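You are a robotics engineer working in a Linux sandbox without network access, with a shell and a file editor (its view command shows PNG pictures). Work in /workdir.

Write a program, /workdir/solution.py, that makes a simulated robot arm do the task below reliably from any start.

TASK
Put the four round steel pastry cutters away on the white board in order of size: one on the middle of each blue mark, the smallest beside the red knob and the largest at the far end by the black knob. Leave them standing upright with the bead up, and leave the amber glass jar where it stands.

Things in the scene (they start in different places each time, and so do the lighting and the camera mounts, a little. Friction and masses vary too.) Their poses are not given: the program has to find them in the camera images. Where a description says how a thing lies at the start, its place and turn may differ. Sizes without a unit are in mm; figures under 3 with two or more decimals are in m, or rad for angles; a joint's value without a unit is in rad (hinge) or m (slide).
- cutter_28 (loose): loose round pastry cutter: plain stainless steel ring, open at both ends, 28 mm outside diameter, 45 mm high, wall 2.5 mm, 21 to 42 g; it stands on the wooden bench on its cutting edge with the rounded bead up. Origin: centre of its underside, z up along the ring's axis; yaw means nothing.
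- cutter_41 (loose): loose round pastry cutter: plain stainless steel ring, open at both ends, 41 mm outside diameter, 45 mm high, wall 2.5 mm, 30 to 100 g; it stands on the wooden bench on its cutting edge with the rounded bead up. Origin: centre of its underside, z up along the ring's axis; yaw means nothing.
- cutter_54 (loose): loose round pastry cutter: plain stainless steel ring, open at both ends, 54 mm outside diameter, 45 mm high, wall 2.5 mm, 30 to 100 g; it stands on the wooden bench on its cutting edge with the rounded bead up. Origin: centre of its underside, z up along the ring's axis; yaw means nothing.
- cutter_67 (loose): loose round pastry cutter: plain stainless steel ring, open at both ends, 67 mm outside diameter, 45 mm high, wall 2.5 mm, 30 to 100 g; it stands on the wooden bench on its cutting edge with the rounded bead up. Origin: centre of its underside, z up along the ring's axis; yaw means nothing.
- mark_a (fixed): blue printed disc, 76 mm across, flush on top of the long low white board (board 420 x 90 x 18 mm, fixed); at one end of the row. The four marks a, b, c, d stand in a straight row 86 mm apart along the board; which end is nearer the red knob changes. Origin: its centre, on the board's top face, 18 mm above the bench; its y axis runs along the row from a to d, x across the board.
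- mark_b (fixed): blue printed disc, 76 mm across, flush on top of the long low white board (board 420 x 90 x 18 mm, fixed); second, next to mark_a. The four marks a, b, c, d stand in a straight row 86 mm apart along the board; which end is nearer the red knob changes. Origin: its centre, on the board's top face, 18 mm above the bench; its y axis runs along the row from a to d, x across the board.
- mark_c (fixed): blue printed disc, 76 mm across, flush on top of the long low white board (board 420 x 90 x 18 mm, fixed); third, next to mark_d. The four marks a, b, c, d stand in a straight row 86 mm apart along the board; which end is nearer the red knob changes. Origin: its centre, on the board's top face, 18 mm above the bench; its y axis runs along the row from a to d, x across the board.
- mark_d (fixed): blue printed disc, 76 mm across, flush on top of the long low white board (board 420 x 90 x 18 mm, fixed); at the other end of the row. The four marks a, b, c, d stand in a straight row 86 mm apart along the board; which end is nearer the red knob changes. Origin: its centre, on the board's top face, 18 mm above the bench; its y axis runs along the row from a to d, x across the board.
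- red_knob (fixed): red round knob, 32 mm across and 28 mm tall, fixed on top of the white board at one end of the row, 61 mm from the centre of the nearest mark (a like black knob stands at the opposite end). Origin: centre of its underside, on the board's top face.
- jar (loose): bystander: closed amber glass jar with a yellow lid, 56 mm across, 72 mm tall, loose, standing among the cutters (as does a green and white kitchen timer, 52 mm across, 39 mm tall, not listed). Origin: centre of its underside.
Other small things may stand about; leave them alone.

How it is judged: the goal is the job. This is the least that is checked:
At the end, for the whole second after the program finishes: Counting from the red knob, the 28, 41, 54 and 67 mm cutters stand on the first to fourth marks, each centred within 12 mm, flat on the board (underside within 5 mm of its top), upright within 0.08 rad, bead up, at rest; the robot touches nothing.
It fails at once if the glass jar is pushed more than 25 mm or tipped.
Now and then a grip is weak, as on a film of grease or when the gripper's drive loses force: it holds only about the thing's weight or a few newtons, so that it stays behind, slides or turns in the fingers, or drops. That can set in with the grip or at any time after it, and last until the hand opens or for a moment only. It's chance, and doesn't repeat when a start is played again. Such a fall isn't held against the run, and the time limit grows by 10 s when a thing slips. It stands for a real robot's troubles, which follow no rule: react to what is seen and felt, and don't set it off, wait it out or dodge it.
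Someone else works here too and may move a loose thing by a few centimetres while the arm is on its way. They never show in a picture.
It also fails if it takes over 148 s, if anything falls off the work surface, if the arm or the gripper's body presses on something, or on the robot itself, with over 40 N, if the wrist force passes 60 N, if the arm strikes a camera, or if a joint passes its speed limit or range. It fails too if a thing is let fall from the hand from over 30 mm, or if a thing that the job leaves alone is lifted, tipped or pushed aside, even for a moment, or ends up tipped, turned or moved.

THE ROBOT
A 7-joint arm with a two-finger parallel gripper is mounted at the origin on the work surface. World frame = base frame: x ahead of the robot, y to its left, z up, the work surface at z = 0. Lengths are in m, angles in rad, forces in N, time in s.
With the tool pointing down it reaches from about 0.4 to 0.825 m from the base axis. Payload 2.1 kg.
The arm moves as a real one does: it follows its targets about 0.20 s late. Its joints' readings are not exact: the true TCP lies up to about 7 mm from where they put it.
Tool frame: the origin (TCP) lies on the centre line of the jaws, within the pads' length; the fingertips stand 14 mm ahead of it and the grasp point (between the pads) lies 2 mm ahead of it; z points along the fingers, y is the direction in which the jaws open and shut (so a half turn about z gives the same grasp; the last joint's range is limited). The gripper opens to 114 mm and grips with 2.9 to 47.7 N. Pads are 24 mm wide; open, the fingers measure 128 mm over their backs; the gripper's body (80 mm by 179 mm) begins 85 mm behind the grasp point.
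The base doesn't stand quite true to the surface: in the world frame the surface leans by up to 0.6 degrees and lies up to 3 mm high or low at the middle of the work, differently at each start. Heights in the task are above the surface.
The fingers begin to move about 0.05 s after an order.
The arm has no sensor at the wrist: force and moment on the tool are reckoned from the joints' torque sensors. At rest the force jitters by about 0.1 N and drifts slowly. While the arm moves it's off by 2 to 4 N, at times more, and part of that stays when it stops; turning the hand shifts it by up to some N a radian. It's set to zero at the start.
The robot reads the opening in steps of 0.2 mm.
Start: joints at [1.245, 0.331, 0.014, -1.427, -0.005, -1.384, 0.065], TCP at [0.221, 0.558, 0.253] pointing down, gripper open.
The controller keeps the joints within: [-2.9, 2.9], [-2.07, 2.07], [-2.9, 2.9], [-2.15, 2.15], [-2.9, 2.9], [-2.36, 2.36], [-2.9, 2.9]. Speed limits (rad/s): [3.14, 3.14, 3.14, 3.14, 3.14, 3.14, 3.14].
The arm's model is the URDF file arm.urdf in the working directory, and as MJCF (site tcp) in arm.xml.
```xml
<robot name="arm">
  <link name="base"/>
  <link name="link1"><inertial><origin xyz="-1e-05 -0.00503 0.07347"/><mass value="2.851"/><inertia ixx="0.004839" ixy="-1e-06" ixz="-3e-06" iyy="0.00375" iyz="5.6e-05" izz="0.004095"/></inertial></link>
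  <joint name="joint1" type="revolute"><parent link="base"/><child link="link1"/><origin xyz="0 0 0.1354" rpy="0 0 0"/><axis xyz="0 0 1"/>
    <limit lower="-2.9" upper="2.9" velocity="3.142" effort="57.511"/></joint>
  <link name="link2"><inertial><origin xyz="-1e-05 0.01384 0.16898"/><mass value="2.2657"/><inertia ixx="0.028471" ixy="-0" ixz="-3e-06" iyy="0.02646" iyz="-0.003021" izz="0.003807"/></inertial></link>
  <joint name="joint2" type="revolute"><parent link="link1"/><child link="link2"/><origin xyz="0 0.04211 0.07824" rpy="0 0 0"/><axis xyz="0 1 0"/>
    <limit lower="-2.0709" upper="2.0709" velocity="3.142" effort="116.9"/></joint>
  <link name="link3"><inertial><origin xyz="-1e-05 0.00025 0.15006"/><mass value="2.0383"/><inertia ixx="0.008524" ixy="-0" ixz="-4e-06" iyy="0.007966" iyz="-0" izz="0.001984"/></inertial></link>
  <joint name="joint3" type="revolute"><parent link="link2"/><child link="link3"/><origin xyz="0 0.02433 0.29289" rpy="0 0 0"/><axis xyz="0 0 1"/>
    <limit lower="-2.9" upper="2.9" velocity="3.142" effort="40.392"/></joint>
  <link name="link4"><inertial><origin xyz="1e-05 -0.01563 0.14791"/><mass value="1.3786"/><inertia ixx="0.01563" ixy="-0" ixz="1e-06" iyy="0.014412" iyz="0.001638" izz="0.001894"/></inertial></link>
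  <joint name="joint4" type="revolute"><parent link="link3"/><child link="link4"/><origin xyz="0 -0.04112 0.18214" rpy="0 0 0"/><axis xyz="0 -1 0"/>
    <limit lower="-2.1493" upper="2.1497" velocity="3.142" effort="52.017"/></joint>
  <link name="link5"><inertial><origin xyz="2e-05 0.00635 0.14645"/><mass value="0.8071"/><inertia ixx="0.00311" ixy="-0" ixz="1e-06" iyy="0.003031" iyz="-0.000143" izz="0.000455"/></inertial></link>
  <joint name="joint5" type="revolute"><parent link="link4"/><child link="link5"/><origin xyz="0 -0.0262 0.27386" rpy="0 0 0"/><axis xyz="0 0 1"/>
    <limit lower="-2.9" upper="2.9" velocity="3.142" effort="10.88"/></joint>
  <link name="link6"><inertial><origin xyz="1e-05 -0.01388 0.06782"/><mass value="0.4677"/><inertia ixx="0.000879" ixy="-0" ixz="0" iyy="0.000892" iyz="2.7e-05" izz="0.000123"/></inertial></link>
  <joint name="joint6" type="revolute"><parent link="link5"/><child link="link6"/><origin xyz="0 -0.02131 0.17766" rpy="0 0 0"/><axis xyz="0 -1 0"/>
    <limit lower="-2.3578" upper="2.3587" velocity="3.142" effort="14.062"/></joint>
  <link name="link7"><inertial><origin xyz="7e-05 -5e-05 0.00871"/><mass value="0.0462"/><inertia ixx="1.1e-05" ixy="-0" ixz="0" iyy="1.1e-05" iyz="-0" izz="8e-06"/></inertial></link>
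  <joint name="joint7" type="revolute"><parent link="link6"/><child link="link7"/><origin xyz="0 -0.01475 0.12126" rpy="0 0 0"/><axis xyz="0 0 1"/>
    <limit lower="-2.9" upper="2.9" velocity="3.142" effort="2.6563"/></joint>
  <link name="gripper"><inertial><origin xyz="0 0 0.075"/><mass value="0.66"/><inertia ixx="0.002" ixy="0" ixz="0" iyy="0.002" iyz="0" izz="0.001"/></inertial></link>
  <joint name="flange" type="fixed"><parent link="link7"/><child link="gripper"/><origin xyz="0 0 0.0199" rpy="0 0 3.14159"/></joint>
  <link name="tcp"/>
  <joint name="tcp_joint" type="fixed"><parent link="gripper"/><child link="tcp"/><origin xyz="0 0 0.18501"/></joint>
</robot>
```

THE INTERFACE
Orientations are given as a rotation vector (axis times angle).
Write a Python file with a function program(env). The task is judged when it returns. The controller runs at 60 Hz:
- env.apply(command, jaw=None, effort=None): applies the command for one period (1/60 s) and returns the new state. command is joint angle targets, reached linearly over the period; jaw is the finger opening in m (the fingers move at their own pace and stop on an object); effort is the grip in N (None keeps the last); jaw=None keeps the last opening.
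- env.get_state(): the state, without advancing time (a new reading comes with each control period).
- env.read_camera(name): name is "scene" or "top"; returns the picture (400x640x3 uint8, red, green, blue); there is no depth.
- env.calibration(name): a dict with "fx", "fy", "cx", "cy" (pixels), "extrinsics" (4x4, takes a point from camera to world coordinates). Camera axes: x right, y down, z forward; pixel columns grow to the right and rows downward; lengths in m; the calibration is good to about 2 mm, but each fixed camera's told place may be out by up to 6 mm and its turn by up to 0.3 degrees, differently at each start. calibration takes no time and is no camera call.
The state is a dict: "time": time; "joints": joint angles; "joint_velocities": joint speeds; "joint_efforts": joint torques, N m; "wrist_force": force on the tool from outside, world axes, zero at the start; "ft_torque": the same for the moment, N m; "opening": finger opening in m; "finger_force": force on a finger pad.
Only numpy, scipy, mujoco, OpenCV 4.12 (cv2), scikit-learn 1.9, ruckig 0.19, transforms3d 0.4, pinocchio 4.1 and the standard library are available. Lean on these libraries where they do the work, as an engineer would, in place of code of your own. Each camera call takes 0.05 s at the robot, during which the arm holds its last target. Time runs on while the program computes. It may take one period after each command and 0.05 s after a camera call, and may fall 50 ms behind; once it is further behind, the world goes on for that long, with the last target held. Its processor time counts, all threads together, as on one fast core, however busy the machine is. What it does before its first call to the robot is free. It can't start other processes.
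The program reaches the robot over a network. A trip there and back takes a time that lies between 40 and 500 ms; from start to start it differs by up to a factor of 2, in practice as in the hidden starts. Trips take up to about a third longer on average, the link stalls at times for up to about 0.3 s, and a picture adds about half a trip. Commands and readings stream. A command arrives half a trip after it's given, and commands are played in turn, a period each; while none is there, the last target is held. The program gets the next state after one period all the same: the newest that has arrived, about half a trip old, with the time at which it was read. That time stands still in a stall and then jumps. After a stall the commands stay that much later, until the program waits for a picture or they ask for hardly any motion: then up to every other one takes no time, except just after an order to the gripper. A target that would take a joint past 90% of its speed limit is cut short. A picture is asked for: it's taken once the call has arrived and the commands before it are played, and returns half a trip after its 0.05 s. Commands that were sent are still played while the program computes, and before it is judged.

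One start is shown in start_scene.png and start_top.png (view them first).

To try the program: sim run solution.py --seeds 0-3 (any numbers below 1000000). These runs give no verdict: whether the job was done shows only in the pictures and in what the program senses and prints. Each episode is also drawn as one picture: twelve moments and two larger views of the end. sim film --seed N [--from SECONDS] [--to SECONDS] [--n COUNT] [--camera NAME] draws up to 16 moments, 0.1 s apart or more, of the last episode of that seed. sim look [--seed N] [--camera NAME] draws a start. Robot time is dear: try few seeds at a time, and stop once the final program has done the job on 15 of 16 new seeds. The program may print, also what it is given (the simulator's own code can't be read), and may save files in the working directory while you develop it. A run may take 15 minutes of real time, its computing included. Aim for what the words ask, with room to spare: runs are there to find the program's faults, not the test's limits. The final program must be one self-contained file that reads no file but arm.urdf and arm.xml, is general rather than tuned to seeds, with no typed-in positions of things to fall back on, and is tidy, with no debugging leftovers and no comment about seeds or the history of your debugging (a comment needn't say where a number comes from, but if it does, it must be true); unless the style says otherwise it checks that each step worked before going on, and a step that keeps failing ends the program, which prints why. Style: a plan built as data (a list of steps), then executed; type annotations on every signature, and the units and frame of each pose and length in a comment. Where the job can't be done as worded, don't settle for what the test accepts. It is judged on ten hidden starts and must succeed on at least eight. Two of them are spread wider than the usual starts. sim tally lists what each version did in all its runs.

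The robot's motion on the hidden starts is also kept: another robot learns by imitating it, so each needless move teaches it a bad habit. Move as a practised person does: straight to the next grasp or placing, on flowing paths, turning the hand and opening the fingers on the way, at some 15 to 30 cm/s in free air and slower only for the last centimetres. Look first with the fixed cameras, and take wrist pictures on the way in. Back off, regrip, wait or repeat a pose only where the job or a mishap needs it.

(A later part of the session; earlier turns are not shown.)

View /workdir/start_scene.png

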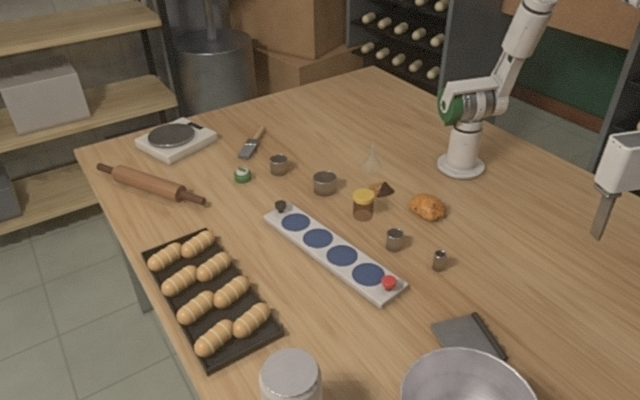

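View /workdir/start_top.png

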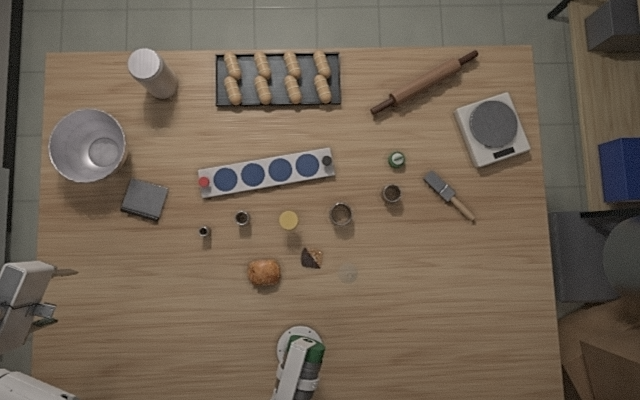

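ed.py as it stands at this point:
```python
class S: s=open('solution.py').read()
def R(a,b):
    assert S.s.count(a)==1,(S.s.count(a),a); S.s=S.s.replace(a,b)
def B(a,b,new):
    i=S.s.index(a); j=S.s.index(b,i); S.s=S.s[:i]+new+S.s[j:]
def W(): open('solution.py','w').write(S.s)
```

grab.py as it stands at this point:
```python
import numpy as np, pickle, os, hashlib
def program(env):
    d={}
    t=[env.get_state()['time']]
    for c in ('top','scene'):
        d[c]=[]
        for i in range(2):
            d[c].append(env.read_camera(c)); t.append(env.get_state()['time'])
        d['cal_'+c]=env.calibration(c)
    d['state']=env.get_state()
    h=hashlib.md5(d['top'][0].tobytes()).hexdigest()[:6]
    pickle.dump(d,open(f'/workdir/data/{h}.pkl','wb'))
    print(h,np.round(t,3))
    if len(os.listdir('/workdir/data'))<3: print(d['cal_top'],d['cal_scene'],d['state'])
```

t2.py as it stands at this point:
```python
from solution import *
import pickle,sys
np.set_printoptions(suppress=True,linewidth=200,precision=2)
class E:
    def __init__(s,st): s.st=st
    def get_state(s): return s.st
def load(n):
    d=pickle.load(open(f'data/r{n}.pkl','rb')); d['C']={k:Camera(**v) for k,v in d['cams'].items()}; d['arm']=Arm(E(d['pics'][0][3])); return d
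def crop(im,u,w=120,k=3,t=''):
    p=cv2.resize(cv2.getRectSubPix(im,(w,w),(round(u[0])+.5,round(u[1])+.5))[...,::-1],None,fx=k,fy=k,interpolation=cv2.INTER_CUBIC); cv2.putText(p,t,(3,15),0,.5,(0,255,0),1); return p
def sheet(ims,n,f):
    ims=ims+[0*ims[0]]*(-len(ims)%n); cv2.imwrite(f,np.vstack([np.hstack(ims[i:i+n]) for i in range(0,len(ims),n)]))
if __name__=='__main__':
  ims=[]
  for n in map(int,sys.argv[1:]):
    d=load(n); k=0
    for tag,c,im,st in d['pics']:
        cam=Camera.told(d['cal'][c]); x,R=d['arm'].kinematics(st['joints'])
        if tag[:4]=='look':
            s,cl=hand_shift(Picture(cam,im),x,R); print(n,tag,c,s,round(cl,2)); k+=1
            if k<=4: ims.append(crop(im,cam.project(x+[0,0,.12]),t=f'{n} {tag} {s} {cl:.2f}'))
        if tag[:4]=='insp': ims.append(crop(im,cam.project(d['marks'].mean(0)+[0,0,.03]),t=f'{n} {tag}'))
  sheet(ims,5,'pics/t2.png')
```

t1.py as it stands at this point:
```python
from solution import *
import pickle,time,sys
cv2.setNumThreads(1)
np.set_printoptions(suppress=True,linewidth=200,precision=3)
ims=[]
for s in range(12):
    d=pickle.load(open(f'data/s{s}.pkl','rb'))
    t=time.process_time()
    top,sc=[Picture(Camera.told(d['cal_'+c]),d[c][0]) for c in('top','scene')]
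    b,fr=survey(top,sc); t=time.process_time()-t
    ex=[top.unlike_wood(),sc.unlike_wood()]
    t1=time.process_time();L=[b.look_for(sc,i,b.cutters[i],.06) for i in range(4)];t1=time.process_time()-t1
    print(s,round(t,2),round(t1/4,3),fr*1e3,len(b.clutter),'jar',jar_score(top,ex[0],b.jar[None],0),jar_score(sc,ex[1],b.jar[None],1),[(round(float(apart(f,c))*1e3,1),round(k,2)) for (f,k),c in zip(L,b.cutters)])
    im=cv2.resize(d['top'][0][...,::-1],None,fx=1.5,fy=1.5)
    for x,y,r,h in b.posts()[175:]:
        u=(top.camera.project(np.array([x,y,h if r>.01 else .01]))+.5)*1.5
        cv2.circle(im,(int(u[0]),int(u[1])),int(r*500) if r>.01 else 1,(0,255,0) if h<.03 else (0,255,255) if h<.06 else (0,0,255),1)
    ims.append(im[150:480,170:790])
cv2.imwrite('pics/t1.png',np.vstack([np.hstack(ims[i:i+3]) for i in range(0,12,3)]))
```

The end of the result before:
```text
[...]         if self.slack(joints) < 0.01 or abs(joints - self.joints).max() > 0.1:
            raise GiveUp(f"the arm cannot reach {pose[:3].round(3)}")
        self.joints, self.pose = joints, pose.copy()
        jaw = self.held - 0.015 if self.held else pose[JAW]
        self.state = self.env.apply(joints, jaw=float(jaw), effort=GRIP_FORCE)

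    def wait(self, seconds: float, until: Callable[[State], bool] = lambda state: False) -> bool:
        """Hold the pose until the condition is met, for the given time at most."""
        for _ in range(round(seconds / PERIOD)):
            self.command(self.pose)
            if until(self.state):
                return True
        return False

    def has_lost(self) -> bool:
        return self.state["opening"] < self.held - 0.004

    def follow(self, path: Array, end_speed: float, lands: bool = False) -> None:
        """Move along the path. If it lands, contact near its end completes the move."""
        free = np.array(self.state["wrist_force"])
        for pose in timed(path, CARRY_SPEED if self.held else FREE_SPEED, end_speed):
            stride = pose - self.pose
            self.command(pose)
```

```bash
cd /workdir; cat > p10.py <<'E'
from ed import *
B("    # A straight line may pass","    while apart(poses",'''    # Bow outward where a straight line would pass too near the base.
    inner = min(apart(start, BASE), apart(goal, BASE), INNER_REACH + 0.02) - 0.004
''')
R("-1.3, 0.0))","-1.0, 0.0))")
B("        row = np.array([best_near(","        ends = np.outer",'''        skew, _ = best_near(lambda shifts: sum(mark_score(picture, mark + shifts) for mark in rough),
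                            np.zeros(3), 0.026, 0.002)
        row = np.array([best_near(lambda c: mark_score(picture, c), mark + skew, 0.003, 0.0015)[0]
                        for mark in rough])
''')
B("def is_row(","def blue_discs","")
R("        if is_row(marks):","        if len(marks) == 4 and np.allclose(apart(marks[1:], marks[:-1]), MARK_PITCH, atol=0.007):")
R('''def mark_score(picture: Picture, centres: Array) -> Array:
''','''def mark_score(picture: Picture, centres: Array) -> Array:
    """How much less red the picture is just inside a mark's edge than outside, for each centre."""
''')
B("            if 10 < len(places)","    best = max(refined",'''            if not 10 < len(places) < 2500:
                continue
            for lean, share in product(np.radians(leans), np.arange(14) / 14):
                turn = share * np.pi * (1 if lean > 1.5 else 2)
                fit = fit_fallen(pictures, changes, places, radius, floor, lean, turn)
                fits.append((fit, lean, turn))
    nudges = np.array(list(product(np.linspace(-0.004, 0.004, 9), repeat=2)))
    refined = [fit_fallen(pictures, changes, fit.middle[:2] + nudges, radius, fit.floor, lean, finer)
               for fit, lean, turn in sorted(fits, key=lambda found: -found[0].score)[:8]
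               for finer in turn + np.linspace(-0.2, 0.2, 9)]
''')
R('''    """A yellow disc at the lid's height and, in the slanting view, dark glass under it."""''','''    """A yellow disc at the lid's height and, in the slanting view, dark glass under it.

    excess, here and below, is what Picture.unlike_wood returns.
    """''')
B("        arm, diameter, fallen = self.arm","            if arm.can_reach([grasp",'''        arm, fallen = self.arm, self.bench.fallen.pop(index)
        mark, posts = self.bench.marks[index], self.bench.posts(index)
        for grasp, landing in righting_poses(fallen, DIAMETERS[index], mark, arm.pose, posts):
''')
R("def route(",'''def righting_poses(fallen: Fallen, diameter: float, mark: Array, hand: Array,
                   posts: Array) -> list[tuple[Array, Array]]:
    """Pairs of poses, best first from the hand's, to grasp a fallen cutter and stand it on mark."""
    def around(middle: Array, back: float, yaw: float, tilt: float,
               play: float) -> tuple[float, Array]:
        """The room (m) at the pose whose TCP is back (m) from the cutter's middle, and that pose."""
        pose = np.r_[middle, yaw, tilt, hand[SWIVEL], diameter + 2 * play]
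        pose[:3] -= back * tool_axes(pose)[:, 2]
        return round(min(tilted_room(pose, posts), 0.005), 4), pose

    lean, standing, choices = np.arccos(fallen.axis[Z]), mark + CUTTER_HEIGHT / 2 * UP, []
    # The hand takes a share of the lean at the grasp and the rest, the other way, at the landing.
    for sense, share in product((1, -1), (0.35, 0.5, 0.65) if lean > 0.6 else (0.0, 0.5, 1.0)):
        yaw = np.arctan2(sense * fallen.axis[0], -sense * fallen.axis[1])
        yaw -= 2 * np.pi * round((yaw - hand[YAW]) / (2 * np.pi))
        tilt = sense * share * lean
        tips = FINGERTIP * np.cos(tilt) + PAD_HALF_WIDTH * abs(np.sin(tilt))
        back = max(0.006, (fallen.floor + 0.005 + tips - fallen.middle[Z]) / np.cos(tilt))
        room, grasp = max((around(fallen.middle, back, yaw, tilt, play) for play in GRASP_PLAYS),
                          key=lambda option: option[0])
        for turn in np.radians(np.arange(-180, 181, 20)):
            space, landing = around(standing, back, yaw + turn, tilt - sense * lean, RELEASE_PLAY)
            turning = abs(yaw - hand[YAW]) + abs(turn) + 4 * abs(share - 0.5)
            if min(room, space) > 0.001:
                choices.append((turning - 2000 * min(room, space), grasp, landing))
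    return [choice[1:] for choice in sorted(choices, key=lambda choice: choice[0])]


def route(''')
R('''        if dropped or self.mishaps[index] > 1 or not bench.find(self.picture("scene"), index, 0.016, SEEN):
''','''        if (dropped or self.mishaps[index] > 1
                or not bench.find(self.picture("scene"), index, 0.016, SEEN)):
''')
W()
E
python3 p10.py; python3 t14.py | tail -n +6 | cut -c1-250
cat > grab.py <<'E'
import pickle, hashlib
def program(env):
    d={c:[env.read_camera(c)] for c in('top','scene')}; d.update({'cal_'+c:env.calibration(c) for c in('top','scene')})
    h=hashlib.md5(d['top'][0].tobytes()).hexdigest()[:6]; pickle.dump(d,open(f'/workdir/data/g{h}.pkl','wb')); print(h)
E
sim run grab.py --seeds 20-43 | grep -E "^seed|^    [0-9a-f]{6}" | cut -c1-10 | paste - - > g.txt
cat > t1.py <<'E'
from t2 import *
ims=[]
for l in open('g.txt'):
    s,h=l.split()[1],l.split()[-1]; d=pickle.load(open(f'data/g{h}.pkl','rb'))
    top,sc=[Picture(Camera.told(d['cal_'+c]),d[c][0]) for c in('top','scene')]
    b,fr=survey(top,sc); ex=[top.unlike_wood(),sc.unlike_wood()]
    gp=[]
    for i in range(4):
        P=b.posts(i); p=hand_poses(b.cutters[i],DIAMETERS[i],GRASP_PLAYS,-.6,0,P)[0]; gp.append(min(finger_gaps(p[None],P).min(),(p[-1]-DIAMETERS[i])/2)*1e3)
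    print(s,[blue_discs(p) is not None for p in(top,sc)],'jar',jar_score(top,ex[0],b.jar[None],0),jar_score(sc,ex[1],b.jar[None],1),np.array(b.showing),np.array([bead_score(top,f[None],D/2)[0] for f,D in zip(b.cutters,DIAMETERS)]),np.round(gp),apart(b.cutters,BASE).min().round(3))
    im=cv2.resize(d['top'][0][...,::-1],None,fx=1.3,fy=1.3)
    for (f,r,hh),c in zip(b.loose()+[(b.marks[0],.01,0)],[(0,255,255)]*4+[(0,0,255),(255,0,255),(0,0,255)]):
        u=(top.camera.project(f+hh*UP)+.5)*1.3; cv2.circle(im,(int(u[0]),int(u[1])),int(r*440)+3,c,1)
    ims.append(im[150:380,180:650])
sheet(ims,4,'pics/t1.png')
E
python3 t1.py
```

View /workdir/pics/t1.png

```text
1.5615490233961404 [('6.1', '158', 'approach', '180', '0.21'), ('6.1', '259', 'approach', '179', '0.18'), ('6.1', '268', 'approach', '180', '0.25'), ('6.2', '155', 'approach', '179', '0.36'), ('6.2', '234', 'approach', '177', '0.28'), ('6.3', '21', '
20: [True, True] jar [0.09] [0.43] [0.8  0.63 0.6  0.7 ] [0.9  0.85 0.8  0.73] [16. 16. 16. 16.] 0.445
21: [True, True] jar [0.48] [0.77] [0.5  0.66 0.62 0.54] [0.87 0.81 0.73 0.73] [16. 16. 16. 16.] 0.474
22: [True, True] jar [0.48] [0.73] [0.58 0.44 0.35 0.34] [0.8  0.86 0.81 0.71] [16. 16. 16. 16.] 0.469
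23: [True, True] jar [0.49] [0.74] [0.76 0.63 0.64 0.51] [0.91 0.92 0.84 0.82] [16. 16. 16. 16.] 0.433
24: [True, True] jar [0.51] [0.77] [0.53 0.48 0.42 0.38] [0.89 0.83 0.71 0.8 ] [16. 16. 16. 16.] 0.438
25: [True, True] jar [0.53] [0.74] [0.73 0.78 0.68 0.67] [0.75 0.77 0.73 0.63] [16. 16. 16. 16.] 0.461
26: [True, True] jar [0.26] [0.7] [0.84 0.8  0.76 0.65] [0.84 0.85 0.63 0.61] [16. 16. 16. 16.] 0.446
27: [True, True] jar [0.38] [0.62] [0.69 0.28 0.34 0.44] [0.91 0.93 0.9  0.83] [16. 16. 16. 16.] 0.514
28: [True, True] jar [0.45] [0.67] [0.67 0.55 0.49 0.52] [0.9  0.85 0.91 0.83] [16. 16. 16. 16.] 0.514
29: [True, True] jar [0.52] [0.76] [0.64 0.44 0.56 0.45] [0.9  0.9  0.88 0.74] [16. 16. 16. 16.] 0.461
30: [True, True] jar [0.45] [0.75] [0.84 0.74 0.73 0.79] [0.88 0.85 0.9  0.81] [16. 16. 16. 16.] 0.468
31: [True, True] jar [0.07] [0.34] [0.74 0.69 0.72 0.53] [0.87 0.91 0.79 0.69] [16. 16. 16. 16.] 0.449
32: [True, True] jar [0.5] [0.76] [0.71 0.58 0.56 0.58] [0.9  0.86 0.83 0.73] [16. 16. 16. 16.] 0.438
33: [True, True] jar [0.59] [0.73] [0.54 0.71 0.66 0.59] [0.92 0.8  0.55 0.67] [16. 16. 16. 16.] 0.428
34: [True, True] jar [0.55] [0.76] [0.73 0.65 0.62 0.58] [0.8  0.79 0.71 0.57] [16. 16. 16. 16.] 0.471
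35: [True, True] jar [0.5] [0.71] [0.85 0.75 0.8  0.76] [0.77 0.77 0.57 0.65] [16. 16. 16. 16.] 0.418
36: [True, True] jar [0.45] [0.74] [0.61 0.64 0.64 0.59] [0.93 0.81 0.78 0.71] [16. 16. 16. 16.] 0.469
37: [True, True] jar [0.5] [0.64] [0.63 0.58 0.59 0.52] [0.76 0.84 0.6  0.59] [16. 16. 16. 16.] 0.428
38: [True, True] jar [0.47] [0.74] [0.77 0.66 0.7  0.61] [0.85 0.88 0.76 0.7 ] [16. 16. 16. 16.] 0.421
39: [True, True] jar [0.44] [0.74] [0.7  0.59 0.62 0.6 ] [0.92 0.85 0.8  0.87] [16. 16. 16. 16.] 0.454
40: [True, True] jar [0.48] [0.77] [0.67 0.61 0.58 0.53] [0.83 0.85 0.67 0.66] [16. 16. 16. 16.] 0.453
41: [True, True] jar [0.49] [0.77] [0.78 0.61 0.48 0.6 ] [0.78 0.81 0.75 0.59] [16. 16. 16. 16.] 0.47
42: [True, True] jar [0.3] [0.73] [0.71 0.66 0.6  0.7 ] [0.78 0.72 0.72 0.71] [16. 16. 16. 16.] 0.441
43: [True, True] jar [0.56] [0.73] [0.69 0.66 0.56 0.63] [0.69 0.74 0.66 0.55] [16. 16. 16. 16.] 0.439
```

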